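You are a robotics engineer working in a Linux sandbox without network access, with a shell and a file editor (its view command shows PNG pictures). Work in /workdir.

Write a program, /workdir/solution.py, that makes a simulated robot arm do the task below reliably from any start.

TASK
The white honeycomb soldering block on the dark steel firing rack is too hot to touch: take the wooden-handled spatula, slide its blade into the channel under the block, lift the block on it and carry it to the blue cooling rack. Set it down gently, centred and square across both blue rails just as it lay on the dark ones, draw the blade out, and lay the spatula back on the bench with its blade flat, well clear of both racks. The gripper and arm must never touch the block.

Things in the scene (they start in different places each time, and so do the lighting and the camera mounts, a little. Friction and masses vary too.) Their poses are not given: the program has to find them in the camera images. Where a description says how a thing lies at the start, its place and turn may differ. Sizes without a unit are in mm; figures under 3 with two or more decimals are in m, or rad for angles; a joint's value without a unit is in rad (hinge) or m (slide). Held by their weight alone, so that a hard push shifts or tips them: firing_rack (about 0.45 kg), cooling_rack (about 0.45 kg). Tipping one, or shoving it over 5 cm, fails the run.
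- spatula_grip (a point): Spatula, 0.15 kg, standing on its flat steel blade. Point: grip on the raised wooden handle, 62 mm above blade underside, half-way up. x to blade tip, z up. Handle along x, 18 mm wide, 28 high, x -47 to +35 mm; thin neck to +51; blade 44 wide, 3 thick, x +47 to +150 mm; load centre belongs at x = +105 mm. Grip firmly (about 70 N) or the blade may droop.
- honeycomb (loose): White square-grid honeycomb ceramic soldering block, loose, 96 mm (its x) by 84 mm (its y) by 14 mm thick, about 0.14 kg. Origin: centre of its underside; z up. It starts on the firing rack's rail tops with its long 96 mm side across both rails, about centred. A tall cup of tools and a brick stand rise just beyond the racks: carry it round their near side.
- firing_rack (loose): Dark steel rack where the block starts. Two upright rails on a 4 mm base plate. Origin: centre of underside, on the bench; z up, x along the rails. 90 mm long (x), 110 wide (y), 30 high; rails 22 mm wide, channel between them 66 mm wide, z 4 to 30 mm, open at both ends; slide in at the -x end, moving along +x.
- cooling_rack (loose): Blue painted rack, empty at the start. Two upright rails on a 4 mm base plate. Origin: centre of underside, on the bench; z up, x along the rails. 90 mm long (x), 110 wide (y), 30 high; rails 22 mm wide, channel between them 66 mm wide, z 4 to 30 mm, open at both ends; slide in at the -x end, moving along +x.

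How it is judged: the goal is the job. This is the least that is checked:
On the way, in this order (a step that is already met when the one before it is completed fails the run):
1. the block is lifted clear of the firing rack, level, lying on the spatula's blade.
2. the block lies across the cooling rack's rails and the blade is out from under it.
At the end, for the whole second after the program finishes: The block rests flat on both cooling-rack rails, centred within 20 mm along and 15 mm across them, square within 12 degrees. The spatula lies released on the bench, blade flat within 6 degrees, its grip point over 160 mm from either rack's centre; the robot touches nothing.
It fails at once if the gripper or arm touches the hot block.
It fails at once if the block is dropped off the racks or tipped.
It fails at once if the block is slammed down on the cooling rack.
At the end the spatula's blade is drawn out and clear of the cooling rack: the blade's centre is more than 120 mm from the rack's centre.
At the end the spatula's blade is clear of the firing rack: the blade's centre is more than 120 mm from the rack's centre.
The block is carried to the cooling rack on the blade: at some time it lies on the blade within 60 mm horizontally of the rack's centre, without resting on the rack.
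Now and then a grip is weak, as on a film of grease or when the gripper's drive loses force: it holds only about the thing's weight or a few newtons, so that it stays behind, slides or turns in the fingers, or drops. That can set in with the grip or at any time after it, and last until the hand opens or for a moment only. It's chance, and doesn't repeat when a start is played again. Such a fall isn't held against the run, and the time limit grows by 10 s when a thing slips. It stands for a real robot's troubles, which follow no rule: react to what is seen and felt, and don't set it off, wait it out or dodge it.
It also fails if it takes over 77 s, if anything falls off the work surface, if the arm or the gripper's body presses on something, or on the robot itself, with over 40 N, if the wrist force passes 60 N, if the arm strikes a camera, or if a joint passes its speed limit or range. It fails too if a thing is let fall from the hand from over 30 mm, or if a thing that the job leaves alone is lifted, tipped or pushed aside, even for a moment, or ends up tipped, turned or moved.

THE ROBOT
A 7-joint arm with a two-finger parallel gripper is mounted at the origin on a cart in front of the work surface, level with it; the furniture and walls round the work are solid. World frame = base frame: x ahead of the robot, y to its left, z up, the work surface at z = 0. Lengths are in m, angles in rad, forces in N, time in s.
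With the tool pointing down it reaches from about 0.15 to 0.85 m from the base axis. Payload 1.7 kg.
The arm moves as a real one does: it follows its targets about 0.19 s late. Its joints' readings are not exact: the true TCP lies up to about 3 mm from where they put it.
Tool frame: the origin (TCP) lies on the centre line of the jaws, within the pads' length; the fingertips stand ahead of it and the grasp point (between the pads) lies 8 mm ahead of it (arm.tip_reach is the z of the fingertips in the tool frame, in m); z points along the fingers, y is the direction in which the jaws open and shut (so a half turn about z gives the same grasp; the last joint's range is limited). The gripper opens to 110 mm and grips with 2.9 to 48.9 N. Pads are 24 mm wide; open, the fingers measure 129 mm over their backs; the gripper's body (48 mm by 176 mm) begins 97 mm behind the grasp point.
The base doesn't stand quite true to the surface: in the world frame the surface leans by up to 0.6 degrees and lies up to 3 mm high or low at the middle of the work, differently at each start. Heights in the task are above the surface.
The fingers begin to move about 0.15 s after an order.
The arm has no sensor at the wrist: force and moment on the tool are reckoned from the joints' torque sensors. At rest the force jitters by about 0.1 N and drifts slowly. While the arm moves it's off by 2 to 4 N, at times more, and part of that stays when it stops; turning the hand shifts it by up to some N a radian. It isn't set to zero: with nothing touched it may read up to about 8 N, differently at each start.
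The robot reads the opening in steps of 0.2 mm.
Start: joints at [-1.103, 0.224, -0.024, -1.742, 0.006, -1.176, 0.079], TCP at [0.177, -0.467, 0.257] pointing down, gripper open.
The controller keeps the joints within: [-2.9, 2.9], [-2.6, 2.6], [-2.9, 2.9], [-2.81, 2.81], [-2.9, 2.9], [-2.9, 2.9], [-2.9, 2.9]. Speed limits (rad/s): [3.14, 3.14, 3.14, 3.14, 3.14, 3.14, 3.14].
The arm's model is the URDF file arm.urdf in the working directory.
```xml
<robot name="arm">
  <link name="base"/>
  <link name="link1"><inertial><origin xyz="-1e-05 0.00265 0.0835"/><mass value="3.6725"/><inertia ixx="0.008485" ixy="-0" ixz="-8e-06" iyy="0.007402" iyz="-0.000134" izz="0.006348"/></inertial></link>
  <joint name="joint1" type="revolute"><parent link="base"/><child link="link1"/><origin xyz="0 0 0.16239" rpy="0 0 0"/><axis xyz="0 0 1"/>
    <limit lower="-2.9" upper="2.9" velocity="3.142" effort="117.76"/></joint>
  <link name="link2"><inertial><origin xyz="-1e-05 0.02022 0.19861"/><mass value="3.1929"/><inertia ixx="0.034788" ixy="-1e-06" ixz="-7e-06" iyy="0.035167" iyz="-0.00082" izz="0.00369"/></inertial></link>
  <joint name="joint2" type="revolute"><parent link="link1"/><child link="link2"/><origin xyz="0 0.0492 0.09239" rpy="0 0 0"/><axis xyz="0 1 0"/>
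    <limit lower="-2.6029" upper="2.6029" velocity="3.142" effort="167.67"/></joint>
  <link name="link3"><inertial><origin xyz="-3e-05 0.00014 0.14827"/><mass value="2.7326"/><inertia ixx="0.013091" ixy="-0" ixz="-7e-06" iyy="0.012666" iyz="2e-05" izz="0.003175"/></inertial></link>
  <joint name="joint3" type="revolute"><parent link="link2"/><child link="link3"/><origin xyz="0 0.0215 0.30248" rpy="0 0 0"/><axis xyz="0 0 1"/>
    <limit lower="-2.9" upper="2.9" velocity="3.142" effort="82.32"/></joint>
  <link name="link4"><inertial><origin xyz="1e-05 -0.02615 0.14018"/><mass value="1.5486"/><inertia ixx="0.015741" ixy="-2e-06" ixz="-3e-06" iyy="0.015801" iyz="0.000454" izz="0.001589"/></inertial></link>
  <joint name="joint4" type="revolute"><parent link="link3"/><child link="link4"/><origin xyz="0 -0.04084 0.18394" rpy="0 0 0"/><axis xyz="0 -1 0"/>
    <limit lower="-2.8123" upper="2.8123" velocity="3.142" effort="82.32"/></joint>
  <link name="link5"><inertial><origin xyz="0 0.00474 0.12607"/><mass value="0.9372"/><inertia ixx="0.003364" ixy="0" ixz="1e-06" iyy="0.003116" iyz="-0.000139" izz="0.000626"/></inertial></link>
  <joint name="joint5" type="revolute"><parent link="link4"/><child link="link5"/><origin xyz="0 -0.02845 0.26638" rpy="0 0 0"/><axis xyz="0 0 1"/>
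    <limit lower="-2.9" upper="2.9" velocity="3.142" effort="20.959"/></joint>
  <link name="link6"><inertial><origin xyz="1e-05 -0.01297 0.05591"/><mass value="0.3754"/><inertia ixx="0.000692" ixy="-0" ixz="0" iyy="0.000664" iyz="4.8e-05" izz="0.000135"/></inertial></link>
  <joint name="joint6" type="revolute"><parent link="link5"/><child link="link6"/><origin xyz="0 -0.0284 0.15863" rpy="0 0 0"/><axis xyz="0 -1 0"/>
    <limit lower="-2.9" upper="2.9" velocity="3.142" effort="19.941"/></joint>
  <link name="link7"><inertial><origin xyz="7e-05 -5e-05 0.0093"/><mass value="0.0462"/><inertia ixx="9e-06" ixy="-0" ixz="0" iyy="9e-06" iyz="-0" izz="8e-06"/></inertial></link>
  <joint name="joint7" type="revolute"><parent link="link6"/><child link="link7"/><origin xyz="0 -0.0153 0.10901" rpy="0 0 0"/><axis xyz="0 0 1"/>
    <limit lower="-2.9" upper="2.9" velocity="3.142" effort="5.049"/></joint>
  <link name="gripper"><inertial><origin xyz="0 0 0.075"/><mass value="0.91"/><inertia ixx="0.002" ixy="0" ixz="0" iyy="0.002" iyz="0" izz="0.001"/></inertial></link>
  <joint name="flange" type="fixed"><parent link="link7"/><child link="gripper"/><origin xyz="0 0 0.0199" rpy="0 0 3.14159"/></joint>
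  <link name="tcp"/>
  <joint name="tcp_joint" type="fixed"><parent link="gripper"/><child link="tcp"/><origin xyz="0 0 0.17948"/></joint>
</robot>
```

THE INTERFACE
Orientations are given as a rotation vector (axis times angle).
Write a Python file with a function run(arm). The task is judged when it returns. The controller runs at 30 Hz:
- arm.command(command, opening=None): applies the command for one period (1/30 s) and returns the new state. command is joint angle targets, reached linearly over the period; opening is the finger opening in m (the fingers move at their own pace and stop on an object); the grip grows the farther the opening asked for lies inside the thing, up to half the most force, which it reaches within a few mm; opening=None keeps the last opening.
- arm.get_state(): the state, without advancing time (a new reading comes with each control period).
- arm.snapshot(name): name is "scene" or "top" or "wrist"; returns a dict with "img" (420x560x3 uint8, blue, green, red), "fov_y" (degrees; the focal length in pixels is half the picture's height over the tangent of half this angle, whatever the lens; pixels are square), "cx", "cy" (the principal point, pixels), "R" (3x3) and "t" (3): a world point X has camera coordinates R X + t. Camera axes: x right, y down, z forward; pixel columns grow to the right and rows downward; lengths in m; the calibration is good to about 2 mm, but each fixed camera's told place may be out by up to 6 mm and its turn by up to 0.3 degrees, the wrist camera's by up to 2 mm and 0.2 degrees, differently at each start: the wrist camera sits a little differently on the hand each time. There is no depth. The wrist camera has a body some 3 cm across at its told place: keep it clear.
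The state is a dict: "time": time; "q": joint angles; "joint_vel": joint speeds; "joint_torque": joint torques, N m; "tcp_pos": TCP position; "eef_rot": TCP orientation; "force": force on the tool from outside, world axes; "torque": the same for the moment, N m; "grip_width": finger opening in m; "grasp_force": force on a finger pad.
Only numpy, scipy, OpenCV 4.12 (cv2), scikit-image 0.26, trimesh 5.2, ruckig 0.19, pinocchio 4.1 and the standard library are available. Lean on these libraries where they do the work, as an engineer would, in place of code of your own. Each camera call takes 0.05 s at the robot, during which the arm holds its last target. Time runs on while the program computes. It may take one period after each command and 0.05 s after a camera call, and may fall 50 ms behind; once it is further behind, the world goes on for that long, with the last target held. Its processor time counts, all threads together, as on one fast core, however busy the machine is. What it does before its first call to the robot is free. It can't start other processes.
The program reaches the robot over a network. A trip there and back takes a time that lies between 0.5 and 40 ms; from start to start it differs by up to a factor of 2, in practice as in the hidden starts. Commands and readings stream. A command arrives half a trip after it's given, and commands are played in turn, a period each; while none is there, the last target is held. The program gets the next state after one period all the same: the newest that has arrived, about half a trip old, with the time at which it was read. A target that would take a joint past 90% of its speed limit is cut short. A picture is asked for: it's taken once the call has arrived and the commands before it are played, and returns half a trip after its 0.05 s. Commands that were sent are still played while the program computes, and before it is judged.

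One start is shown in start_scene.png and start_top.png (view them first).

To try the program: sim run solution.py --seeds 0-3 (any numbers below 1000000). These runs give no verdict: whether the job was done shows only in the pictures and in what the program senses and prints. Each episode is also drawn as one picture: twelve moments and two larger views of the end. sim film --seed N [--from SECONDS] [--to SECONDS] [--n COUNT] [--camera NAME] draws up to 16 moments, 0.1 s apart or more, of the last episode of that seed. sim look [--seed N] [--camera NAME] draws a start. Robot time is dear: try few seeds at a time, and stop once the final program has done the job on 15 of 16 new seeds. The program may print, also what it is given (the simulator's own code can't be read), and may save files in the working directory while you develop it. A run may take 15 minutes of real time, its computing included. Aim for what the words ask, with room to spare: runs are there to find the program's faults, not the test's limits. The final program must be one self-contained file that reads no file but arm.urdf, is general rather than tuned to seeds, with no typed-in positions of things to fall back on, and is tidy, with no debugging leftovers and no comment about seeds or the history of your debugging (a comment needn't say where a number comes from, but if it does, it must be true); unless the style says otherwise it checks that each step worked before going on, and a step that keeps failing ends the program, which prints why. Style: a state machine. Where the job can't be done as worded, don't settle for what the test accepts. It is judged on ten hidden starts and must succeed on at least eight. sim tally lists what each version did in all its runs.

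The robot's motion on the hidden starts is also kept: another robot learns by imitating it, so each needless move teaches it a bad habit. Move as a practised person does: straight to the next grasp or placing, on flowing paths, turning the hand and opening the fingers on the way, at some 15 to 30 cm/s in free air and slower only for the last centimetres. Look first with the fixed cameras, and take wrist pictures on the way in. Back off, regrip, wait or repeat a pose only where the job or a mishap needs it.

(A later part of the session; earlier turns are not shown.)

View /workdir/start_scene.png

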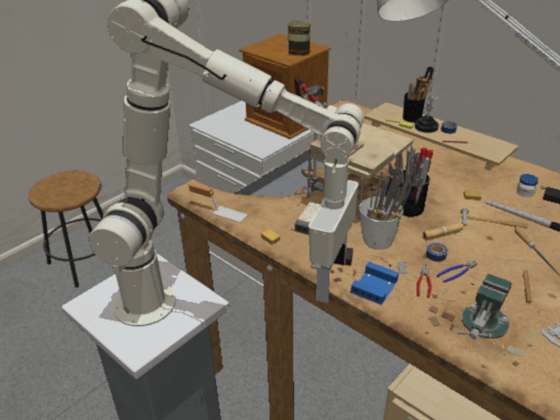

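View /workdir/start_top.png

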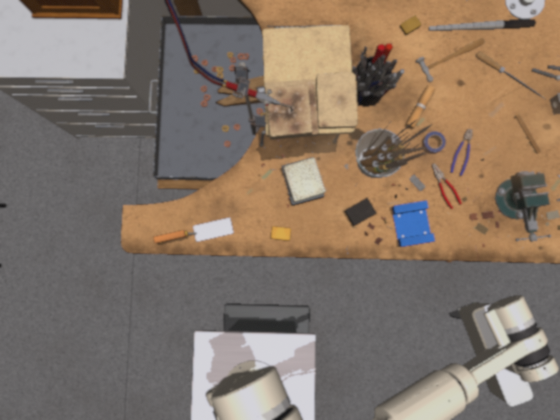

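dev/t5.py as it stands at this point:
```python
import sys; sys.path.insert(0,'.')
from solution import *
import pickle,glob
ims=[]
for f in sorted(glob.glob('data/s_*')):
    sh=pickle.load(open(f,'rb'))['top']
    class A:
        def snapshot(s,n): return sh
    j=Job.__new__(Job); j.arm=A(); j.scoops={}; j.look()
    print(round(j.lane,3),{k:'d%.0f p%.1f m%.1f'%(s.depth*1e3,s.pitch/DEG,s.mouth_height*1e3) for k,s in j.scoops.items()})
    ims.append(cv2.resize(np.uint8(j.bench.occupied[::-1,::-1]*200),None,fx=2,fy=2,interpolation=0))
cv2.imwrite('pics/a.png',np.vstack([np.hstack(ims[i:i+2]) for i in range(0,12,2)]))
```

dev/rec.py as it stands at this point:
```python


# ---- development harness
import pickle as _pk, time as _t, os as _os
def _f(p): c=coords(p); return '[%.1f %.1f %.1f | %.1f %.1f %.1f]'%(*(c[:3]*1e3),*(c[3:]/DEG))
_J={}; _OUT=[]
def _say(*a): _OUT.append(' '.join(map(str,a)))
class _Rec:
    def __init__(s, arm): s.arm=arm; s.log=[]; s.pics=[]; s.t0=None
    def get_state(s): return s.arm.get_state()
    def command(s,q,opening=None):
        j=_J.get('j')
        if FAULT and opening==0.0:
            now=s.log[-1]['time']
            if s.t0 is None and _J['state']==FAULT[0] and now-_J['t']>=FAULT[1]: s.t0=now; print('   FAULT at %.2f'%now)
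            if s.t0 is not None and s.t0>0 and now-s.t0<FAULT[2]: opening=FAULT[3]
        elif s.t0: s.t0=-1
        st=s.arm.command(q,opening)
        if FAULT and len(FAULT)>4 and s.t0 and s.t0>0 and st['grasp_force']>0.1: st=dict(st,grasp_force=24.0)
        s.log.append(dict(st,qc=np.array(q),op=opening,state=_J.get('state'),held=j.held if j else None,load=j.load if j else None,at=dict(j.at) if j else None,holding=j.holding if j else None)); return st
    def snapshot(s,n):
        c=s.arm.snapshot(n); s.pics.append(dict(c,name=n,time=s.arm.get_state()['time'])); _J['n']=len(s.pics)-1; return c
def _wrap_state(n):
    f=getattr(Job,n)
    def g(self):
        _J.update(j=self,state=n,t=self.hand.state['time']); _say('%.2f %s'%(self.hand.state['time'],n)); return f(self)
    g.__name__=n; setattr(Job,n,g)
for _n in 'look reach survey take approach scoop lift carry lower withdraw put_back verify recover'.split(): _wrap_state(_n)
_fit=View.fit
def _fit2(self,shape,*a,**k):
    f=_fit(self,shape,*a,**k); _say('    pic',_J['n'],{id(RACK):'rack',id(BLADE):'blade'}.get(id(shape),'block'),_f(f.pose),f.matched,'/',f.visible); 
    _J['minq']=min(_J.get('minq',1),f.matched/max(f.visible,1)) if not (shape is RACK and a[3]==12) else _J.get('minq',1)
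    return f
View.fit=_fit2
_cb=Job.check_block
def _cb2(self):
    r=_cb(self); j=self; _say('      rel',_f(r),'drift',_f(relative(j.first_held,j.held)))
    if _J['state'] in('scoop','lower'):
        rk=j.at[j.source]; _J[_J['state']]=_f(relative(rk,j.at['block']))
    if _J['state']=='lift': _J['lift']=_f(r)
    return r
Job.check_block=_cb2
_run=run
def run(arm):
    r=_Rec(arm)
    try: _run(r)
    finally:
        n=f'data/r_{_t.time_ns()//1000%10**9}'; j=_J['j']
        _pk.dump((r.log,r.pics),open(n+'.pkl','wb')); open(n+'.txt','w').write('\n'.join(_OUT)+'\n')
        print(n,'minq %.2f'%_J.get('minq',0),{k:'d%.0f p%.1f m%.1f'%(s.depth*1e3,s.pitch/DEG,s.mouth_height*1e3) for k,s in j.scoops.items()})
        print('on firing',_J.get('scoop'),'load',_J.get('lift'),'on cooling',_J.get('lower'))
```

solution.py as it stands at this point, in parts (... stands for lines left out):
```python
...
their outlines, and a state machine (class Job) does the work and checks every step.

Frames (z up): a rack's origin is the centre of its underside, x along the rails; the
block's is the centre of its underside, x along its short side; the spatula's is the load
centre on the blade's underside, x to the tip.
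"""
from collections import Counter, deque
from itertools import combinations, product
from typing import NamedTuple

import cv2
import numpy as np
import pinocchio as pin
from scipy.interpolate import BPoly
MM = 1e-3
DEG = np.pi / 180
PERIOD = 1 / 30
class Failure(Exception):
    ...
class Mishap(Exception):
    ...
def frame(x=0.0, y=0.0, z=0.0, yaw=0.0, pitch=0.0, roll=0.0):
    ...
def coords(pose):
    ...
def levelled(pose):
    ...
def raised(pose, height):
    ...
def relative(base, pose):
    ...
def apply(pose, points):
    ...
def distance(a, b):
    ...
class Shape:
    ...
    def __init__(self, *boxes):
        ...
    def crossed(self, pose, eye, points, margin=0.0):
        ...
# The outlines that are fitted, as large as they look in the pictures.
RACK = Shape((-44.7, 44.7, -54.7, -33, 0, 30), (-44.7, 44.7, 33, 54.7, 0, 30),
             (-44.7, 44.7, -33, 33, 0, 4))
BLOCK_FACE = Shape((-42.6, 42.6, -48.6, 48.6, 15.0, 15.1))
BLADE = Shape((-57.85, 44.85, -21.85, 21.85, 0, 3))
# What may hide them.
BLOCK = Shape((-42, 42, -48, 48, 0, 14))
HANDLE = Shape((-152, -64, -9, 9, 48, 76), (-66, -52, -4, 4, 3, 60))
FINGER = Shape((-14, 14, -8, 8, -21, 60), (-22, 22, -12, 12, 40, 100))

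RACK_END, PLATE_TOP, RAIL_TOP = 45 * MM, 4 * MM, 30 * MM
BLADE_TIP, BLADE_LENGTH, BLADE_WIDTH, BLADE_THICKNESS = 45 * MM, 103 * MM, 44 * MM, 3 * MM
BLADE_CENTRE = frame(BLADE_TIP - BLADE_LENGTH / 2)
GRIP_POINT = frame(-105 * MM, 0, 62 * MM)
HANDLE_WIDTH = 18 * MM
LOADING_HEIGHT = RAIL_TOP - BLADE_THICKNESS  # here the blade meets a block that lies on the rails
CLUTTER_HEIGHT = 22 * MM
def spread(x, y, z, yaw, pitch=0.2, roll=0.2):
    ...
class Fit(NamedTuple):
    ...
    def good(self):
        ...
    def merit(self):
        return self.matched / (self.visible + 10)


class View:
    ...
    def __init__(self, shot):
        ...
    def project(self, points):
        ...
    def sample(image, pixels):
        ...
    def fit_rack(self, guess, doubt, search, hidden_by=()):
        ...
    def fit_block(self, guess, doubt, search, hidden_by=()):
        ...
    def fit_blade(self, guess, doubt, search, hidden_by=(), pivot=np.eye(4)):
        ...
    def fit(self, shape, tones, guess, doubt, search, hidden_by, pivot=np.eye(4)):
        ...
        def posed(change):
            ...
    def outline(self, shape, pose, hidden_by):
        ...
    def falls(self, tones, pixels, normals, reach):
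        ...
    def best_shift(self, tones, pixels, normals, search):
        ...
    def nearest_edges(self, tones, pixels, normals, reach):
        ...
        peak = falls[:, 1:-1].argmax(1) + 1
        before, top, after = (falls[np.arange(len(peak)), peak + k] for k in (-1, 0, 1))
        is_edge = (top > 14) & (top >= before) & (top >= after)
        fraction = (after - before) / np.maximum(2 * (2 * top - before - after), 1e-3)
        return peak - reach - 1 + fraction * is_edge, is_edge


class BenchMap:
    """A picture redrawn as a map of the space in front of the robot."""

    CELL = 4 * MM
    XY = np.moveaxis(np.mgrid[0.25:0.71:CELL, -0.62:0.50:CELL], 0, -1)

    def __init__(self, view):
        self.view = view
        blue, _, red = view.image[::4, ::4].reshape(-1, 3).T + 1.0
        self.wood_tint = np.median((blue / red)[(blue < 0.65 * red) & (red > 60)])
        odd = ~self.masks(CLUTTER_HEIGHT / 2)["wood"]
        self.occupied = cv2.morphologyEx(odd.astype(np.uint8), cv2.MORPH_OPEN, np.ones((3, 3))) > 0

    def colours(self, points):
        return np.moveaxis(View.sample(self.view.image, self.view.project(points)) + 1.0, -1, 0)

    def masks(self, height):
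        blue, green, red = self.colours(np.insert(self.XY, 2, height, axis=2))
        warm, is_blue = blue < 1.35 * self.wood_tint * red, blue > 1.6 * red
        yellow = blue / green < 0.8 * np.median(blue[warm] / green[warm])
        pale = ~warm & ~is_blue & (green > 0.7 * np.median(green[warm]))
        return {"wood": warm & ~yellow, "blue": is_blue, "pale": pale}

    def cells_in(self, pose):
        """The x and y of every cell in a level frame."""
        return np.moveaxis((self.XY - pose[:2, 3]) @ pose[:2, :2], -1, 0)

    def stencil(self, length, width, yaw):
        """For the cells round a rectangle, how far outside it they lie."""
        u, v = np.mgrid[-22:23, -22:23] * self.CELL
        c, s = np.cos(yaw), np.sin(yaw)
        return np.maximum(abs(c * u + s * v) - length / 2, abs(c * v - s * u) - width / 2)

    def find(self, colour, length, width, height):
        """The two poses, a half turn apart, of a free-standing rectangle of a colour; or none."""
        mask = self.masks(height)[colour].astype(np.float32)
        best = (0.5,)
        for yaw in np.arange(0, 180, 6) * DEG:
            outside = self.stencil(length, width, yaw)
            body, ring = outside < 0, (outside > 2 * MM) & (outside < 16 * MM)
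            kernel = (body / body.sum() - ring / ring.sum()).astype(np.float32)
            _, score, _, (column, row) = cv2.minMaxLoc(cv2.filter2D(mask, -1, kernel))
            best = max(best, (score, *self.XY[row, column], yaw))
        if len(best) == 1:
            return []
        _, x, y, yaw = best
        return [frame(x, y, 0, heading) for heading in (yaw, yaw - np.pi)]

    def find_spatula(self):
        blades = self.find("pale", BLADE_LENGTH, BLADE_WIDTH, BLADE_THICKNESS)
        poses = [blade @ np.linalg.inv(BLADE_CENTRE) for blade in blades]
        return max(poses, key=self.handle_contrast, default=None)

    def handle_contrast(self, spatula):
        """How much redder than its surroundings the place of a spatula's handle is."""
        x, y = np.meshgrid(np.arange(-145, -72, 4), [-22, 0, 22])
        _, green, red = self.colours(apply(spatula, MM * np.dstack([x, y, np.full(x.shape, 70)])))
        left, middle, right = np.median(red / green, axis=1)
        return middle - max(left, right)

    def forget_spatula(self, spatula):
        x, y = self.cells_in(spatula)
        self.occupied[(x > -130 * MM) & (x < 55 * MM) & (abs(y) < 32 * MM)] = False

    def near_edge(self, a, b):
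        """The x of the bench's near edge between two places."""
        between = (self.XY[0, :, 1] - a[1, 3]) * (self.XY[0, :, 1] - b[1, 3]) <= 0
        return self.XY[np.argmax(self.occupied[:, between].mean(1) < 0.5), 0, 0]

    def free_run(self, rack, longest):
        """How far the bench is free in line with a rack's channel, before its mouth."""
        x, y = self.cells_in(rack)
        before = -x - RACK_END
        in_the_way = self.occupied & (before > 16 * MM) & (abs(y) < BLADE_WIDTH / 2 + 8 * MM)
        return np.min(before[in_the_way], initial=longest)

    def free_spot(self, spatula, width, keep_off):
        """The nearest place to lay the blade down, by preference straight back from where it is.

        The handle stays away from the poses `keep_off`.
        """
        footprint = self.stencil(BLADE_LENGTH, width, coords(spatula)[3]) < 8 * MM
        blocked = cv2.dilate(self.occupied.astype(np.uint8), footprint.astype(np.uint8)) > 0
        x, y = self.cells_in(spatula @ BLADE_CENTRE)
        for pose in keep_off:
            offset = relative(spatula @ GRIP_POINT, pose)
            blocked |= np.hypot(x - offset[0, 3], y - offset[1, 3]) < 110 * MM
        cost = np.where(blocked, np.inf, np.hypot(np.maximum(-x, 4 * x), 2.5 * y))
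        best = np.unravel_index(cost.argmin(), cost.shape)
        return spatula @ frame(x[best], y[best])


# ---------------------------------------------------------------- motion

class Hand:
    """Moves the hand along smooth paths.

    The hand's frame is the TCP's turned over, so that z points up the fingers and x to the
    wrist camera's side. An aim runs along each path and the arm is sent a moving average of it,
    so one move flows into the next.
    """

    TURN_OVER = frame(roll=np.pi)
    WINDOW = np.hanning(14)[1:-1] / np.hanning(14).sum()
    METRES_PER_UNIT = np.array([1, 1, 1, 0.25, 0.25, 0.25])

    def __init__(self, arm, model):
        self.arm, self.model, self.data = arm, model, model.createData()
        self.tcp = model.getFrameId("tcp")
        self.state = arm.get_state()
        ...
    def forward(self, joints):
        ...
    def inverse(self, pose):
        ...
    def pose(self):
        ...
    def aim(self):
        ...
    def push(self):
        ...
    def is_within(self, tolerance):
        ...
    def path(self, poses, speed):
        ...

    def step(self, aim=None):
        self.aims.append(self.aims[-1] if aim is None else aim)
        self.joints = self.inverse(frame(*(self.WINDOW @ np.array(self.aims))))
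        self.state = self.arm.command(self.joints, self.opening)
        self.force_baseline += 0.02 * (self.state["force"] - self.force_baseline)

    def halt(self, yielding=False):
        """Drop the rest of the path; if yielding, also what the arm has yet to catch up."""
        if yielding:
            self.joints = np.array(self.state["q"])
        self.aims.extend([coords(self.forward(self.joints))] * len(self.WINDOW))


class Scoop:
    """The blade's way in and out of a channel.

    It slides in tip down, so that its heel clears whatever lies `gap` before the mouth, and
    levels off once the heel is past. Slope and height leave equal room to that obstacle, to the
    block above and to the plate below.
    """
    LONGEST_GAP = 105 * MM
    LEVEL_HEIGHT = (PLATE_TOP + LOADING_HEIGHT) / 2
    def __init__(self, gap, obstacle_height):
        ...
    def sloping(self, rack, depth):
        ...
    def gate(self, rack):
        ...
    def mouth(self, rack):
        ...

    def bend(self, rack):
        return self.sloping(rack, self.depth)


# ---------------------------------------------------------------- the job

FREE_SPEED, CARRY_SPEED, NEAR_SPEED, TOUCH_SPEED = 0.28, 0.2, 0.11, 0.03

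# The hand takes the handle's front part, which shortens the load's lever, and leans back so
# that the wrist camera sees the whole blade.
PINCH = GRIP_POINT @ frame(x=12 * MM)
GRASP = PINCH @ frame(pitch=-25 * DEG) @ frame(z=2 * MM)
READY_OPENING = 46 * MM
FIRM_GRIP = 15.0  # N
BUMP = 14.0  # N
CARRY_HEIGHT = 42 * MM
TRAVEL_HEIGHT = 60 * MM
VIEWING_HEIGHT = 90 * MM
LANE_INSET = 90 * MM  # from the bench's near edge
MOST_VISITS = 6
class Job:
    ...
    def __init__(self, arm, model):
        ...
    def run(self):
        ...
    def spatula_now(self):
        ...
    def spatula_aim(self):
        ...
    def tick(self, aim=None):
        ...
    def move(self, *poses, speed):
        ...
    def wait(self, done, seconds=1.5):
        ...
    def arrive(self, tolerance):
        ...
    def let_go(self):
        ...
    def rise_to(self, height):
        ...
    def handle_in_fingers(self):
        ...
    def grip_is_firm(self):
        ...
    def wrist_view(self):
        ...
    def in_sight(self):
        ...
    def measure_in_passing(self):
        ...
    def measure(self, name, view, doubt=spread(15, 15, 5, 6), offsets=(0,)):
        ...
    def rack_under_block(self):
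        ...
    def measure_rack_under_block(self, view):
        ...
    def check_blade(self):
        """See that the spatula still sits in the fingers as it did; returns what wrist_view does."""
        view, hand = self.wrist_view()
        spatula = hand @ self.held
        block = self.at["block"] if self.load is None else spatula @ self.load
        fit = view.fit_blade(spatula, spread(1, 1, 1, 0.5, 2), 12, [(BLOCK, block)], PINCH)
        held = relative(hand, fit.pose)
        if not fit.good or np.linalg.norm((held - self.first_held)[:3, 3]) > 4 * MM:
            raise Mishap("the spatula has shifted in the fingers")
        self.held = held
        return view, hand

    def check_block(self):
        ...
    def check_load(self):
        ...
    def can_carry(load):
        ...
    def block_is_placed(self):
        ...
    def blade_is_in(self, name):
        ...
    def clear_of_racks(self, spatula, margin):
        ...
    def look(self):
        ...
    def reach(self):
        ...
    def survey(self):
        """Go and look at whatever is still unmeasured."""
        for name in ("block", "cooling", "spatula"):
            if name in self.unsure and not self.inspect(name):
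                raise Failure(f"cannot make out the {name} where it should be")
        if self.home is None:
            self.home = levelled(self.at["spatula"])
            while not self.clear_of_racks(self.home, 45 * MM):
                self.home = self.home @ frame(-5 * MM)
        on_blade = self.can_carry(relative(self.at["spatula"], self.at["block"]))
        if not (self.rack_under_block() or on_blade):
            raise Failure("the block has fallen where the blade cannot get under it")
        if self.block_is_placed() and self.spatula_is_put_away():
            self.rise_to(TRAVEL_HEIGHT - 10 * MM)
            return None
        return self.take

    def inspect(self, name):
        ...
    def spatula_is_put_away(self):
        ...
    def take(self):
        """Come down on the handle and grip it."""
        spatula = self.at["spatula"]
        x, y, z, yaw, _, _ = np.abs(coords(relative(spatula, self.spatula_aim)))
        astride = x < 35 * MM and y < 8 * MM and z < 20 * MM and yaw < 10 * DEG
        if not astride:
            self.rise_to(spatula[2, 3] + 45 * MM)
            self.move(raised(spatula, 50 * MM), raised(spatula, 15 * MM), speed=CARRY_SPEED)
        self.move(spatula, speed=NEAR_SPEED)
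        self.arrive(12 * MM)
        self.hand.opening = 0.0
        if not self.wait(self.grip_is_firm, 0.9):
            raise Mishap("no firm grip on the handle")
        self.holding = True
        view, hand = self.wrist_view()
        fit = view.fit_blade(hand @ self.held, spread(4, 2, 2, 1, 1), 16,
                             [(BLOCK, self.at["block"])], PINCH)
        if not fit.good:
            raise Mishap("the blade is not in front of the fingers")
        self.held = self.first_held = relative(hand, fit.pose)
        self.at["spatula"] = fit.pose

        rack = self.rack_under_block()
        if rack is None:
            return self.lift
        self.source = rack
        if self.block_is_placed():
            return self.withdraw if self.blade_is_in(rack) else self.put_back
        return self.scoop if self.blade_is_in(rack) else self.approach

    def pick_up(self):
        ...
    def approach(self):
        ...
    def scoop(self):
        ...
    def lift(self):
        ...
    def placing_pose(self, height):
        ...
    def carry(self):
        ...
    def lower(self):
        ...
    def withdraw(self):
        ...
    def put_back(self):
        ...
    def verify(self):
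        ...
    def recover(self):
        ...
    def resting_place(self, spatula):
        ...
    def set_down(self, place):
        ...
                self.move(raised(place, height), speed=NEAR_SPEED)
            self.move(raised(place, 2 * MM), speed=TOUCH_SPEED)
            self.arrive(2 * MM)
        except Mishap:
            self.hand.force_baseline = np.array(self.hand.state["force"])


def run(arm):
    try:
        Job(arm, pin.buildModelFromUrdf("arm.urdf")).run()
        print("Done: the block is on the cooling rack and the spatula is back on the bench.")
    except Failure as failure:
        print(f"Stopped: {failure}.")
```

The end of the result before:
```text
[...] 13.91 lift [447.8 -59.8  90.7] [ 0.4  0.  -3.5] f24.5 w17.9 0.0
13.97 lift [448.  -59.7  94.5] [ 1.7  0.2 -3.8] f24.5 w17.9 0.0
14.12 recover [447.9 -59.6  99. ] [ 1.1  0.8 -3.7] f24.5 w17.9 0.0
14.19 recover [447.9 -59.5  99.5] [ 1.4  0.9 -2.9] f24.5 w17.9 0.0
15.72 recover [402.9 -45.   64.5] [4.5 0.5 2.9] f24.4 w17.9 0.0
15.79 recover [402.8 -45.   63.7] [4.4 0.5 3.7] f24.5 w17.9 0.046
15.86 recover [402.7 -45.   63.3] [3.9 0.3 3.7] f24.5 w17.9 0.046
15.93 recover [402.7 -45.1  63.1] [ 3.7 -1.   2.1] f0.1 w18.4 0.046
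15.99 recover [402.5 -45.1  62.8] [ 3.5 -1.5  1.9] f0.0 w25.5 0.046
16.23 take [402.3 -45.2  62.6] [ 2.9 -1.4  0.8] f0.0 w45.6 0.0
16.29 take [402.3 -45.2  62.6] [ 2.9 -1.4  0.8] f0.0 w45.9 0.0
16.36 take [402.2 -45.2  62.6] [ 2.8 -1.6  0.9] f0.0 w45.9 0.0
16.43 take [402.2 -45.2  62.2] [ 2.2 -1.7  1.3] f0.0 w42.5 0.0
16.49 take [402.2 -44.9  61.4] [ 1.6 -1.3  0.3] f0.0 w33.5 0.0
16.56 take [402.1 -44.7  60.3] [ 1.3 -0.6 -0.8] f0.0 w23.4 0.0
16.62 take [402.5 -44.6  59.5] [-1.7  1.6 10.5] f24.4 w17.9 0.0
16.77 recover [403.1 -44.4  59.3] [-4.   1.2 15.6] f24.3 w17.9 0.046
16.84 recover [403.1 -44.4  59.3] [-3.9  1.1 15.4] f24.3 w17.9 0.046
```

```bash
cd /workdir; python3 - <<'E'
s=open('solution.py').read()
def rep(a,b):
    global s
    assert s.count(a)==1,(s.count(a),a)
    s=s.replace(a,b)
def between(a,b,new):
    global s
    i=s.index(a); j=s.index(b,i); s=s[:i]+new+s[j:]
rep("HANDLE = Shape((-152, -64, -9, 9, 48, 76), (-66, -52, -4, 4, 3, 60))","HANDLE = Shape((-152, -70, -9, 9, 48, 76), (-70, -64, -6, 6, 55, 69), (-66, -52, -3, 3, 3, 60))")
rep("return self.matched / (self.visible + 10)","return (self.matched - 2 * (self.visible - self.matched)) / (self.visible + 10)")
between("class BenchMap:","# ---------------------------------------------------------------- motion",'''class BenchMap:
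    """A picture redrawn as a map of the space in front of the robot."""

    CELL = 4 * MM
    LOOKS = {"spatula": ("pale", BLADE_LENGTH, BLADE_WIDTH, BLADE_THICKNESS),
             "block": ("pale", 84 * MM, 96 * MM, 44 * MM),
             "cooling": ("blue", 90 * MM, 110 * MM, 20 * MM)}  # colour, length, width, height

    def __init__(self, view):
        self.view = view
        self.xy = np.moveaxis(np.mgrid[0.25:0.71:self.CELL, -0.62:0.50:self.CELL], 0, -1)
        blue, _, red = view.image[::4, ::4].reshape(-1, 3).T + 1.0
        self.wood_tint = np.median((blue / red)[(blue < 0.65 * red) & (red > 60)])
        odd = ~self.masks(CLUTTER_HEIGHT / 2)["wood"]
        self.occupied = cv2.morphologyEx(odd.astype(np.uint8), cv2.MORPH_OPEN, np.ones((3, 3))) > 0

    def colours(self, points):
        return np.moveaxis(View.sample(self.view.image, self.view.project(points)) + 1.0, -1, 0)

    def masks(self, height):
        blue, green, red = self.colours(np.insert(self.xy, 2, height, axis=2))
        warm, is_blue = blue < 1.35 * self.wood_tint * red, blue > 1.6 * red
        yellow = blue / green < 0.8 * np.median(blue[warm] / green[warm])
        pale = ~warm & ~is_blue & (green > 0.7 * np.median(green[warm]))
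        return {"wood": warm & ~yellow, "blue": is_blue, "pale": pale}

    def cells_in(self, pose):
        """The x and y of every cell in a level frame."""
        return np.moveaxis((self.xy - pose[:2, 3]) @ pose[:2, :2], -1, 0)

    def stencil(self, length, width, yaw, ahead=0.0):
        """For a patch of cells, how far they lie outside a rectangle `ahead` of its middle."""
        u, v = np.mgrid[-23:24, -23:24] * self.CELL
        c, s = np.cos(yaw), np.sin(yaw)
        return np.maximum(abs(c * u + s * v - ahead) - length / 2, abs(c * v - s * u) - width / 2)

    def find(self, name, like=None):
        """A thing's rough pose, or None.

        The block and the rack look the same after a half turn: they take their height and
        general heading from the pose `like`.
        """
        colour, length, width, height = self.LOOKS[name]
        mask = self.masks(height)[colour].astype(np.float32)
        matches = []
        for yaw in np.arange(0, 180, 6) * DEG:
            outside = self.stencil(length, width, yaw)
            body, ring = outside < 0, (outside > 2 * MM) & (outside < 16 * MM)
            kernel = (body / body.sum() - ring / ring.sum()).astype(np.float32)
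            _, score, _, (column, row) = cv2.minMaxLoc(cv2.filter2D(mask, -1, kernel))
            matches.append((score, *self.xy[row, column], yaw))
        score, x, y, yaw = max(matches)
        if score < 0.5:
            return None
        poses = [frame(x, y, 0, heading) for heading in (yaw, yaw - np.pi)]
        if name == "spatula":
            return max((pose @ np.linalg.inv(BLADE_CENTRE) for pose in poses),
                       key=self.handle_contrast)
        return raised(max(poses, key=lambda pose: pose[:3, 0] @ like[:3, 0]), like[2, 3])

    def handle_contrast(self, spatula):
        """How much redder than its surroundings the place of a spatula's handle is."""
        x, y = np.meshgrid(np.arange(-145, -72, 4), [-22, 0, 22])
        _, green, red = self.colours(apply(spatula, MM * np.dstack([x, y, np.full(x.shape, 70)])))
        left, middle, right = np.median(red / green, axis=1)
        return middle - max(left, right)

    def forget_spatula(self, spatula):
        x, y = self.cells_in(spatula)
        self.occupied[(x > -130 * MM) & (x < 55 * MM) & (abs(y) < 32 * MM)] = False

    def near_edge(self, a, b):
        """The x of the bench's near edge between two places."""
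        between = (self.xy[0, :, 1] - a[1, 3]) * (self.xy[0, :, 1] - b[1, 3]) <= 0
        return self.xy[np.argmax(self.occupied[:, between].mean(1) < 0.5), 0, 0]

    def free_run(self, rack, longest):
        """How far the bench is free in line with a rack's channel, before its mouth."""
        x, y = self.cells_in(rack)
        before = -x - RACK_END
        in_the_way = self.occupied & (before > 16 * MM) & (abs(y) < BLADE_WIDTH / 2 + 8 * MM)
        return np.min(before[in_the_way], initial=longest)

    def free_spot(self, spatula, load, block):
        """The nearest place to lay the spatula down, by preference straight back from where it is.

        There must be room for the load, if it has one; if not, the handle stays off the block.
        """
        yaw = coords(spatula)[3]
        x, y = self.cells_in(spatula)
        outside = self.stencil(BLADE_LENGTH, BLADE_WIDTH, yaw, BLADE_CENTRE[0, 3])
        if load is not None:
            outside = np.minimum(outside, self.stencil(*self.LOOKS["block"][1:3], yaw, load[0, 3]))
        footprint = (outside < 8 * MM).astype(np.uint8)
        blocked = cv2.dilate(self.occupied.astype(np.uint8), footprint) > 0
        if load is None:
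            offset = relative(spatula @ GRIP_POINT, block)
            blocked |= np.hypot(x - offset[0, 3], y - offset[1, 3]) < 110 * MM
        cost = np.where(blocked, np.inf, np.hypot(np.maximum(-x, 4 * x), 2.5 * y))
        best = np.unravel_index(cost.argmin(), cost.shape)
        return spatula @ frame(x[best], y[best])


''')
between("    def halt(self","class Scoop:",'''    def halt(self, run_on):
        """Drop the rest of the path, and all but the share `run_on` of the arm's lag."""
        self.joints = self.state["q"] + run_on * (self.joints - self.state["q"])
        self.aims.extend([coords(self.forward(self.joints))] * len(self.WINDOW))
        self.force_baseline = np.array(self.state["force"])


''')
between("FREE_SPEED, CARRY_SPEED","def run(arm):",'''FREE_SPEED, CARRY_SPEED, NEAR_SPEED, TOUCH_SPEED = 0.28, 0.2, 0.11, 0.025

# The hand takes the handle's front part, which shortens the load's lever, and leans back so
# that the wrist camera sees the whole blade.
PINCH = GRIP_POINT @ frame(x=12 * MM)
GRASP = PINCH @ frame(pitch=-25 * DEG) @ frame(z=2 * MM)
READY_OPENING, FULL_OPENING = 46 * MM, 110 * MM
FIRM_GRIP = 15.0  # N
BUMP = 14.0  # N

# Heights of the blade's underside.
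LIFT_HEIGHT = 64 * MM
ARRIVAL_HEIGHT = 44 * MM
TRAVEL_HEIGHT = 60 * MM
VIEWING_HEIGHT = 90 * MM

LANE_INSET = 90 * MM  # from the bench's near edge
MOST_VISITS = 6


class Job:
    """The state machine: each state is a method that returns the next state.

    look > reach > survey > take > approach > scoop > lift > carry > lower > withdraw >
    put_back > verify > survey, which ends the job once all is in place. A mishap in any state
    leads to recover, and from there back to survey.
    """

    def __init__(self, arm, model):
        self.arm = arm
        self.hand = Hand(arm, model)
        self.wrist = View(arm.snapshot("wrist"))
        self.mount = relative(self.hand.pose, self.wrist.pose)
        self.bench = None
        self.at = {}  # poses of "spatula", "block", "firing" and "cooling"
        self.on_map = {}  # the same, as the top camera first saw them
        self.unsure = {"spatula", "block", "cooling"}  # yet to be measured by the wrist camera
        self.scoops = {}
        self.lane = None
        self.home = None  # where the spatula is laid back
        self.source = "firing"  # the rack the block lies on or was last lifted from
        self.holding = False
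        self.held = np.linalg.inv(GRASP)  # the spatula in the hand's frame
        self.load = None  # the block in the spatula's frame, while it lies on the blade
        self.cues = []  # (condition, action): each done once, on the move

    def run(self):
        visits = Counter()
        state = self.look
        while state:
            visits[state] += 1
            if visits[state] > MOST_VISITS:
                raise Failure(f"the step '{state.__name__}' keeps failing")
            try:
                state = state()
            except Mishap as mishap:
                print(f"{self.hand.state['time']:.1f} s, {state.__name__}: {mishap}")
                state = self.recover

    # ---- moving; poses are those of the spatula, held or as it would be held

    @property
    def spatula_now(self):
        return self.hand.pose @ self.held

    @property
    def spatula_aim(self):
        return self.hand.aim @ self.held

    def tick(self, aim=None):
        """Let one period pass, feeling for trouble and acting on any cue that is due."""
        self.hand.step(aim)
        if self.hand.push > BUMP:
            self.hand.halt(run_on=0.0)
            raise Mishap("the hand met resistance")
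        if self.holding and not self.grip_is_firm():
            raise Mishap("the grip gave way")
        for cue in self.cues:
            is_due, action = cue
            if is_due():
                self.cues.remove(cue)
                action()
                break

    def when(self, condition, action):
        self.cues.append((condition, action))

    def when_near(self, pose, radius, action):
        self.when(lambda: np.linalg.norm((self.spatula_now - pose)[:3, 3]) < radius, action)

    def move(self, *poses, speed):
        to_hand = np.linalg.inv(self.held)
        for aim in self.hand.path([pose @ to_hand for pose in poses], speed):
            self.tick(aim)

    def rise_to(self, height, speed=CARRY_SPEED):
        """Go straight up, if the hand is lower than that."""
        shortfall = height - self.spatula_aim[2, 3]
        if shortfall > 0:
            self.move(raised(self.spatula_aim, shortfall), speed=speed)

    def wait(self, done, seconds=1.5):
        for _ in range(round(seconds / PERIOD)):
            if done():
                break
            self.tick()
        return done()

    def arrive(self, tolerance):
        self.wait(lambda: self.hand.is_within(tolerance))

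    def let_go(self):
        self.holding = False
        self.hand.opening = READY_OPENING
        if not self.wait(lambda: self.hand.state["grip_width"] > HANDLE_WIDTH + 6 * MM):
            raise Failure("the fingers do not open")
        self.held = np.linalg.inv(GRASP)

    def pick_up(self):
        """Start up from the bench, checking on the move that the spatula comes along."""
        start = self.spatula_aim[2, 3]
        self.when(lambda: self.spatula_now[2, 3] > start + 12 * MM, self.check_blade)
        self.rise_to(start + 35 * MM, 0.15)

    def set_down(self, place):
        """Lower the hand until the blade lies nearly flat at a place, or meets resistance."""
        height = self.spatula_aim[2, 3] - place[2, 3]
        with suppress(Mishap):
            if height > 25 * MM:
                self.move(raised(place, height), raised(place, 25 * MM), speed=NEAR_SPEED)
            elif distance(self.spatula_aim, place) > 15 * MM:
                self.move(raised(place, height), speed=NEAR_SPEED)
            self.move(raised(place, 2 * MM), speed=TOUCH_SPEED)
            self.arrive(2 * MM)

    # ---- measuring

    def wrist_view(self):
        """A wrist picture, and the hand's pose when it was taken."""
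        view = View(self.arm.snapshot("wrist"))
        hand = view.pose @ np.linalg.inv(self.mount)
        side = self.hand.state["grip_width"] / 2 + 6 * MM
        view.obstructions = [(FINGER, hand @ frame(y=y)) for y in (-side, side)]
        return view, hand

    def in_sight(self, name):
        """Whether the wrist camera has a clear view of a thing, beyond or between the fingers."""
        x, y, z = relative(self.hand.pose @ self.mount, self.at[name])[:3, 3]
        column, row = self.wrist.centre + self.wrist.focal * np.array([x, y]) / z
        return 100 < column < 460 and 60 < row < (290 if name == "spatula" else 190)

    def measure_in_passing(self, name):
        def measure():
            offsets = np.array([0, -10, 10] if name == "spatula" else [0]) * MM
            if not self.measure(name, self.wrist_view()[0], spread(15, 15, 5, 6), offsets):
                self.measure_in_passing(name)

        self.when(lambda: self.in_sight(name), measure)

    def measure(self, name, view, doubt, offsets=(0,)):
        """Refine a thing's pose, trying each offset along its x axis as a guess."""
        block = [(BLOCK, self.at["block"])]
        fitter, hidden_by = {"block": (view.fit_block, []), "cooling": (view.fit_rack, block),
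                             "spatula": (view.fit_blade, block)}[name]
        fit = max((fitter(self.at[name] @ frame(x), doubt, 32, hidden_by) for x in offsets),
                  key=lambda fit: fit.merit)
        if fit.good:
            self.at[name] = fit.pose if name == "spatula" else levelled(fit.pose)
            self.unsure.discard(name)
            if name == "block":
                self.measure_rack_under_block(view)
        return fit.good

    def measure_rack_under_block(self, view):
        name = self.rack_under_block()
        if name:
            centred = raised(levelled(self.at["block"]), -RAIL_TOP)
            unmoved = raised(self.at[name], centred[2, 3] - self.at[name][2, 3])
            fit = max((view.fit_rack(guess, spread(5, 5, 0.3, 3), 12, [(BLOCK, self.at["block"])])
                       for guess in (centred, unmoved)), key=lambda fit: fit.merit)
            self.at[name] = levelled(fit.pose) if fit.good else unmoved
            self.unsure.discard(name)

    def inspect(self, name):
        """Measure a thing from here; failing that from above, searching wider as need be."""
        offsets = np.array([0, -15, 15, -30, 30]) * MM
        lying_flat, askew = spread(15, 15, 8, 8), spread(15, 15, 15, 10, 10, 10)
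        if distance(self.spatula_now, self.at[name]) < 60 * MM:
            if self.measure(name, self.wrist_view()[0], lying_flat, offsets):
                return True
        self.rise_to(TRAVEL_HEIGHT)
        for height, opening in ((VIEWING_HEIGHT, READY_OPENING), (2 * VIEWING_HEIGHT, FULL_OPENING)):
            x, y, _, yaw, _, _ = coords(self.at[name])
            self.hand.opening = opening
            self.move(frame(min(x, self.lane + 50 * MM), y, height, yaw), speed=FREE_SPEED)
            self.arrive(8 * MM)
            view, _ = self.wrist_view()
            if self.measure(name, view, lying_flat, offsets):
                return True
            expected, found = self.at[name], BenchMap(view).find(name, self.at[name])
            for guess, doubt in ((found, lying_flat), (found, askew), (expected, askew)):
                if guess is not None:
                    self.at[name] = guess
                    if self.measure(name, view, doubt, offsets):
                        return True
        return False

    # ---- checking

    def handle_in_fingers(self):
        return abs(self.hand.state["grip_width"] - HANDLE_WIDTH) < 3 * MM

    def grip_is_firm(self):
        return self.handle_in_fingers() and self.hand.state["grasp_force"] > FIRM_GRIP

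    def block_as_expected(self, spatula):
        return self.at["block"] if self.load is None else spatula @ self.load

    def check_blade(self, give=4 * MM):
        """See that the spatula has kept its place in the fingers; returns the view and its pose."""
        view, hand = self.wrist_view()
        expected = hand @ self.held
        fit = view.fit_blade(expected, spread(1, 1, 1, 0.5, 2), 12,
                             [(BLOCK, self.block_as_expected(expected))], PINCH)
        if not fit.good or np.linalg.norm((fit.pose - expected)[:3, 3]) > give:
            raise Mishap("the spatula has shifted in the fingers")
        self.held, self.at["spatula"] = relative(hand, fit.pose), fit.pose
        return view, fit.pose

    def check_block(self, give=4 * MM):
        """Check the blade and measure the block above it; returns its pose on the spatula."""
        view, spatula = self.check_blade(give)
        fit = view.fit_block(self.block_as_expected(spatula), spread(5, 5, 5, 3, 0.5, 0.5), 24)
        if not fit.good:
            raise Mishap("the block is not where it should be")
        self.at["block"] = fit.pose
        if self.load is None:
            view.obstructions += [(BLADE, spatula), (HANDLE, spatula)]
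            self.measure_rack_under_block(view)
        return relative(spatula, fit.pose)

    def check_load(self, give=4 * MM):
        load = self.check_block(give)
        if not self.can_carry(load) or abs(load[2, 3] - BLADE_THICKNESS) > 6 * MM:
            raise Mishap("the block does not lie on the blade")
        self.load = load

    @staticmethod
    def can_carry(load):
        return -16 * MM < load[0, 3] < 42 * MM and abs(load[1, 3]) < 19 * MM

    def rack_under_block(self):
        for name in ("firing", "cooling"):
            x, y, z = relative(self.at[name], self.at["block"])[:3, 3]
            if np.hypot(x, y) < 45 * MM and abs(z - RAIL_TOP) < 15 * MM:
                return name
        return None

    def block_is_placed(self):
        x, y, _, yaw, _, _ = np.abs(coords(relative(self.at["cooling"], self.at["block"])))
        return self.rack_under_block() == "cooling" and x < 12 * MM and y < 9 * MM and yaw < 8 * DEG

    def blade_is_in(self, name):
        x, y, z = relative(self.at[name], self.spatula_now)[:3, 3]
        return -75 * MM < x < 30 * MM and abs(y) < 15 * MM and z < RAIL_TOP

    def clear_of_racks(self, spatula, margin):
        return all(distance(spatula @ BLADE_CENTRE, self.at[name]) > 120 * MM + margin
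                   and distance(spatula @ GRIP_POINT, self.at[name]) > 160 * MM + margin
                   for name in ("firing", "cooling"))

    def spatula_is_put_away(self):
        spatula = self.at["spatula"]
        is_flat = spatula[2, 2] > np.cos(3 * DEG) and abs(spatula[2, 3] - self.home[2, 3]) < 8 * MM
        return is_flat and self.clear_of_racks(spatula, 25 * MM)

    # ---- choosing places

    def choose_home(self):
        """Keep the spatula's own place for it, drawn back if a rack is near; true up the map."""
        self.home = levelled(self.at["spatula"])
        while not self.clear_of_racks(self.home, 45 * MM):
            self.home = self.home @ frame(-5 * MM)
        self.bench.xy += np.mean([(self.at[name] - self.on_map[name])[:2, 3]
                                  for name in ("spatula", "cooling")], axis=0)

    def placing_pose(self, height):
        """The spatula's pose that centres its load on the cooling rack, as the channel allows."""
        x, y, _, yaw, _, _ = coords(np.linalg.inv(self.load))
        return self.at["cooling"] @ frame(x, np.clip(y, -5 * MM, 5 * MM), height,
                                          np.clip(yaw, -3 * DEG, 3 * DEG))

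    def resting_place(self, spatula):
        """Where a loose spatula can stand: in the channel it is at, or else on free bench."""
        for name in ("firing", "cooling"):
            loaded_above = self.load is not None and distance(spatula, self.at[name]) < 45 * MM
            if loaded_above or self.blade_is_in(name):
                return self.at[name] @ frame(z=PLATE_TOP)
        # A blade that has swung down has its tip further back, and should go flat about the tip.
        height = spatula[2, 3] - self.home[2, 3]
        reach, drop = BLADE_TIP - PINCH[0, 3], PINCH[2, 3]
        swung_reach = np.sqrt(max(reach ** 2 + drop ** 2 - (drop + height) ** 2, 0))
        below = raised(spatula, -height) @ frame(swung_reach - reach)
        return self.bench.free_spot(below, self.load, self.at["block"])

    # ---- states

    def look(self):
        """Find everything in the top picture and plan the ways in and out of the channels."""
        self.bench = bench = BenchMap(View(self.arm.snapshot("top")))
        spatula = bench.find("spatula")
        if spatula is None:
            return self.look
        racks = {"firing": bench.find("block", spatula), "cooling": bench.find("cooling", spatula)}
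        if any(rack is None for rack in racks.values()):
            return self.look
        self.on_map = {"spatula": spatula, "block": raised(racks["firing"], RAIL_TOP), **racks}
        self.at = dict(self.on_map)
        bench.forget_spatula(spatula)
        self.lane = bench.near_edge(*racks.values()) + LANE_INSET
        for name, other in (("firing", "cooling"), ("cooling", "firing")):
            gap = bench.free_run(racks[name], Scoop.LONGEST_GAP)
            is_rack = distance(racks[name] @ frame(-RACK_END - gap), racks[other]) < 100 * MM
            self.scoops[name] = Scoop(gap, RAIL_TOP if is_rack else CLUTTER_HEIGHT)
        return self.reach

    def reach(self):
        """Swing over the racks to the spatula, measuring all three on the way."""
        spatula = self.at["spatula"]
        racks = sorted((self.at["firing"], self.at["cooling"]),
                       key=lambda rack: -distance(rack, spatula))
        over = [levelled(rack) @ frame(80 * MM, -30 * MM, 140 * MM) for rack in racks]
        for name in sorted(self.unsure):
            self.measure_in_passing(name)
        self.move(*over, spatula @ frame(15 * MM, 0, 70 * MM), speed=FREE_SPEED)
        self.hand.opening = READY_OPENING
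        self.wait(lambda: "spatula" not in self.unsure, 0.5)
        self.cues.clear()
        return self.survey

    def survey(self):
        """Go and look at whatever is still unmeasured, and decide whether work is left."""
        for name in ("block", "cooling", "spatula"):
            if name in self.unsure and not self.inspect(name):
                raise Failure(f"cannot make out '{name}' anywhere near where it should be")
        on_blade = self.can_carry(relative(self.at["spatula"], self.at["block"]))
        if not (self.rack_under_block() or on_blade):
            raise Failure("the block has fallen where the blade cannot get under it")
        if self.block_is_placed() and self.spatula_is_put_away():
            self.rise_to(self.at["spatula"][2, 3] + 50 * MM)
            return None
        return self.take

    def take(self):
        """Come down on the handle and grip it."""
        spatula = self.at["spatula"]
        self.hand.opening = READY_OPENING
        x, y, z, yaw, _, _ = np.abs(coords(relative(spatula, self.spatula_aim)))
        astride = x < 35 * MM and y < 8 * MM and z < 20 * MM and yaw < 10 * DEG
        if not astride:
            self.rise_to(spatula[2, 3] + 45 * MM)
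            self.move(raised(spatula, 50 * MM), raised(spatula, 15 * MM), speed=CARRY_SPEED)
        self.move(spatula, speed=NEAR_SPEED)
        self.arrive(1.5 * MM if astride else 10 * MM)
        self.hand.opening = 0.0
        if not self.wait(self.grip_is_firm, 0.9):
            raise Mishap("no firm grip on the handle")
        self.holding = True
        view, hand = self.wrist_view()
        fit = view.fit_blade(hand @ self.held, spread(4, 2, 2, 1, 1), 16,
                             [(BLOCK, self.at["block"])], PINCH)
        if not fit.good:
            raise Mishap("the blade is not in front of the fingers")
        self.held, self.at["spatula"] = relative(hand, fit.pose), fit.pose
        if self.home is None:
            self.choose_home()

        rack = self.rack_under_block()
        if rack is None:
            return self.lift
        self.source = rack
        if self.block_is_placed():
            return self.withdraw if self.blade_is_in(rack) else self.put_back
        return self.scoop if self.blade_is_in(rack) else self.approach

    def approach(self):
        """Bring the blade's tip into the channel under the block."""
        rack, way = self.at[self.source], self.scoops[self.source]
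        other = self.at["cooling" if self.source == "firing" else "firing"]
        start, gate = self.spatula_aim, way.gate(rack)
        if distance(start, other) < distance(start, gate):
            self.when(lambda: distance(self.spatula_now, other) < 160 * MM
                      and self.spatula_now[2, 3] > other[2, 3] + 45 * MM, self.check_blade)
        self.pick_up()
        self.move(raised(start, TRAVEL_HEIGHT + 10 * MM), gate, speed=FREE_SPEED)
        self.when_near(gate, 15 * MM, self.check_blade)
        self.move(way.mouth(rack), speed=NEAR_SPEED)
        self.move(way.bend(rack), speed=NEAR_SPEED)
        return self.scoop

    def scoop(self):
        """Level the blade under the block's centre."""
        rack = self.at[self.source]
        along = relative(rack, self.at["block"])[0, 3]
        self.move(rack @ frame(along, 0, Scoop.LEVEL_HEIGHT), speed=NEAR_SPEED)
        self.arrive(5 * MM)
        self.cues.clear()
        if not self.can_carry(self.check_block()):
            raise Mishap("the blade is not under the block")
        return self.lift

    def lift(self):
        """Raise the blade until it carries the block well clear of the rails."""
        x, y, _, yaw, _, _ = coords(relative(self.spatula_aim, self.at["block"]))
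        contact = self.at["block"][2, 3] - BLADE_THICKNESS
        bench = self.at[self.source][2, 3]
        top = raised(levelled(self.spatula_aim), bench + LIFT_HEIGHT - self.spatula_aim[2, 3])
        self.rise_to(contact - 3 * MM, 0.07)
        self.load = frame(x, y, BLADE_THICKNESS, yaw)
        self.rise_to(contact + 2 * MM, TOUCH_SPEED)
        self.move(top, speed=NEAR_SPEED)
        self.wait(lambda: self.spatula_now[2, 3] > bench + LOADING_HEIGHT + 10 * MM)
        self.check_load(give=10 * MM)
        return self.carry

    def carry(self):
        """Carry the block to just above the cooling rack, round the near side of the bench."""
        goal = self.placing_pose(ARRIVAL_HEIGHT)
        start, end = coords(self.spatula_aim), coords(goal)
        controls = [start + share * (end - start) for share in (0.2, 0.8)]
        if distance(self.spatula_aim, goal) > 80 * MM:
            for control in controls:
                control[0] = min(control[0], self.lane)
            self.when_near(goal, 130 * MM, self.check_load)
        self.move(*(frame(*control[:4]) for control in controls), goal, speed=CARRY_SPEED)
        return self.lower

    def lower(self):
        """Let the block down on the rails and see that it stays there."""
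        self.move(self.placing_pose(LOADING_HEIGHT + 7 * MM), speed=0.05)
        self.move(self.placing_pose(LOADING_HEIGHT - 3 * MM), speed=TOUCH_SPEED)
        self.move(self.placing_pose(Scoop.LEVEL_HEIGHT), speed=0.06)
        self.at["block"] = raised(self.placing_pose(LOADING_HEIGHT) @ self.load, 0.0)
        self.load, self.source = None, "cooling"
        self.arrive(4 * MM)
        if self.check_block()[2, 3] < BLADE_THICKNESS + 3 * MM:
            raise Mishap("the block did not come to rest on the rails")
        return self.withdraw if self.block_is_placed() else self.scoop

    def withdraw(self):
        """Draw the blade out of the channel."""
        rack, way = self.at["cooling"], self.scoops["cooling"]
        if self.spatula_aim[2, 3] < rack[2, 3] + PLATE_TOP + 5 * MM:
            self.rise_to(rack[2, 3] + Scoop.LEVEL_HEIGHT, 0.06)
        self.move(way.bend(rack), speed=NEAR_SPEED)
        self.move(way.mouth(rack), speed=0.15)
        self.move(way.gate(rack), speed=0.15)
        self.check_blade()
        return self.put_back

    def put_back(self):
        """Lay the spatula on the bench and let go."""
        if self.spatula_aim[2, 3] < self.home[2, 3] + 15 * MM:
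            self.pick_up()
        self.move(raised(self.spatula_aim @ frame(-30 * MM), 20 * MM),
                  raised(self.home, TRAVEL_HEIGHT), raised(self.home, 20 * MM), speed=FREE_SPEED)
        self.move(raised(self.home, 5 * MM), speed=0.07)
        self.check_blade()
        self.move(self.home, speed=TOUCH_SPEED)
        self.arrive(2 * MM)
        self.at["spatula"] = self.home
        self.let_go()
        self.rise_to(self.home[2, 3] + TRAVEL_HEIGHT)
        return self.verify

    def verify(self):
        """See that the spatula lies flat and that the block has stayed on the cooling rack."""
        self.arrive(3 * MM)
        self.unsure.add("spatula")
        self.measure("spatula", self.wrist_view()[0], spread(10, 10, 3, 5, 2, 2))
        block = View(self.arm.snapshot("top")).fit_block(self.at["block"], spread(10, 10, 1, 5), 8)
        rack = self.bench.view.fit_rack(self.on_map["cooling"], spread(10, 10, 1, 5), 8)
        if block.matched < block.visible / 2 or distance(block.pose, rack.pose) > 12 * MM:
            self.unsure.add("block")
        return self.survey

    def recover(self):
        """Stop, set the spatula down if the fingers still have it, and let go."""
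        self.cues.clear()
        self.hand.halt(run_on=0.45)
        was_holding, self.holding = self.holding, False
        stopped = resting = levelled(self.spatula_aim)
        has_moved = np.linalg.norm((stopped - self.at["spatula"])[:3, 3]) > 3 * MM
        aloft = stopped[2, 3] > (self.home if self.home is not None else stopped)[2, 3] + 7 * MM
        if was_holding and self.handle_in_fingers() and (aloft or has_moved):
            resting = self.resting_place(stopped)
            self.set_down(resting)
        if self.load is not None:
            self.at["block"], self.load = resting @ self.load, None
            for name in ("firing", "cooling"):
                if distance(resting, self.at[name]) < 45 * MM:
                    self.at["block"][2, 3] = self.at[name][2, 3] + RAIL_TOP
        # Whatever the blade has been near since it was last seen may have been moved.
        track = np.linspace(self.at["spatula"], stopped, 10)
        self.unsure |= {name for name in ("block", "cooling")
                        if min(distance(pose, self.at[name]) for pose in (*track, resting)) < 120 * MM}
        self.unsure.add("spatula")
        self.at["spatula"] = resting
        self.let_go()
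        return self.survey


''')
rep('self.at["block"] = raised(self.placing_pose(LOADING_HEIGHT) @ self.load, 0.0)','self.at["block"] = self.placing_pose(LOADING_HEIGHT) @ self.load')
rep('''        has_moved = np.linalg.norm((stopped - self.at["spatula"])[:3, 3]) > 3 * MM
        aloft = stopped[2, 3] > (self.home if self.home is not None else stopped)[2, 3] + 7 * MM
        if was_holding and self.handle_in_fingers() and (aloft or has_moved):
''','''        if was_holding and self.handle_in_fingers() and stopped[2, 3] > self.home[2, 3] + 7 * MM:
''')
rep('''        self.holding = True
        view, hand = self.wrist_view()''','''        view, hand = self.wrist_view()''')
rep('''fit.pose
        if self.home is None:''','''fit.pose
        self.holding = True
        if self.home is None:''')
rep("from itertools import","from contextlib import suppress\nfrom itertools import")
open('solution.py','w').write(s)
r=open('dev/rec.py').read()
r=r.replace("def _cb2(self):\n    r=_cb(self)","def _cb2(self,*a):\n    r=_cb(self,*a)").replace("relative(j.first_held,j.held)","GRASP@j.held")
open('dev/rec.py','w').write(r)
E
cat > dev/t8.py <<'E'
# offline check of the sweep: does every thing come into sight, for random layouts?
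import sys; sys.path.insert(0,'.')
from solution import *
import pickle,lib
log,p=pickle.load(open('data/r_669923674.pkl','rb'))
model=pin.buildModelFromUrdf('arm.urdf'); rng=np.random.default_rng(1)
class A:
    def __init__(s): s.q=np.array(log[0]['q']); s.a=s.q.copy(); s.b=s.q.copy(); s.vmax=0
    def get_state(s): return dict(q=s.q,force=np.zeros(3),grip_width=.11,time=0)
    def command(s,q,o):
        s.a=s.a+.34*(q-s.a); s.b=s.b+.34*(s.a-s.b); s.q=s.q+.34*(s.b-s.q); return s.get_state()
    def snapshot(s,n): return p[0]
miss=0; rows=[]
for k in range(150):
    j=Job(A(),model); U=rng.uniform
    L=frame(U(.47,.57),U(-.14,0),0,U(-101,-65)*DEG); R=frame(U(.42,.51),U(-.43,-.29),0,U(-101,-65)*DEG); S=frame(U(.4,.48),U(.08,.22),0,U(-88,-56)*DEG)
    f,c=(L,R) if k%2 else (R,L); j.at=dict(spatula=S,firing=f,cooling=c,block=raised(f,.03)); uv={}; xs=[]
    j.wrist_view=lambda:(None,None)
    def m(n,*a):
        x,y,z=relative(j.hand.pose@j.mount,j.at[n])[:3,3]; uv[n]=np.r_[j.wrist.centre+j.wrist.focal*np.array([x,y])/z,z*1e3,j.hand.pose[0,3]*1e3]; j.unsure.discard(n); return True
    j.measure=m; j.reach()
    if j.unsure: miss+=1; print(j.unsure,[np.round(coords(x)[[0,1,3]]*[1,1,1/DEG],2) for x in (L,R,S)])
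    else: a,b=('block','cooling') if k%2 else ('cooling','block'); rows.append(np.r_[uv[b],uv[a],uv['spatula']])
np.set_printoptions(precision=0,suppress=True,linewidth=150); print(miss); print(np.percentile(rows,[0,10,50,90,100],axis=0))
E
cd /workdir; PYTHONPATH=dev python3 dev/t8.py; python3 dev/t5.py | sort | uniq -c | wc -l
```

```text
6
Traceback (most recent call last):
  File "/workdir/dev/t8.py", line 3, in <module>
    from solution import *
  File "/workdir/solution.py", line 15, in <module>
    import cv2
ModuleNotFoundError: No module named 'cv2'
```

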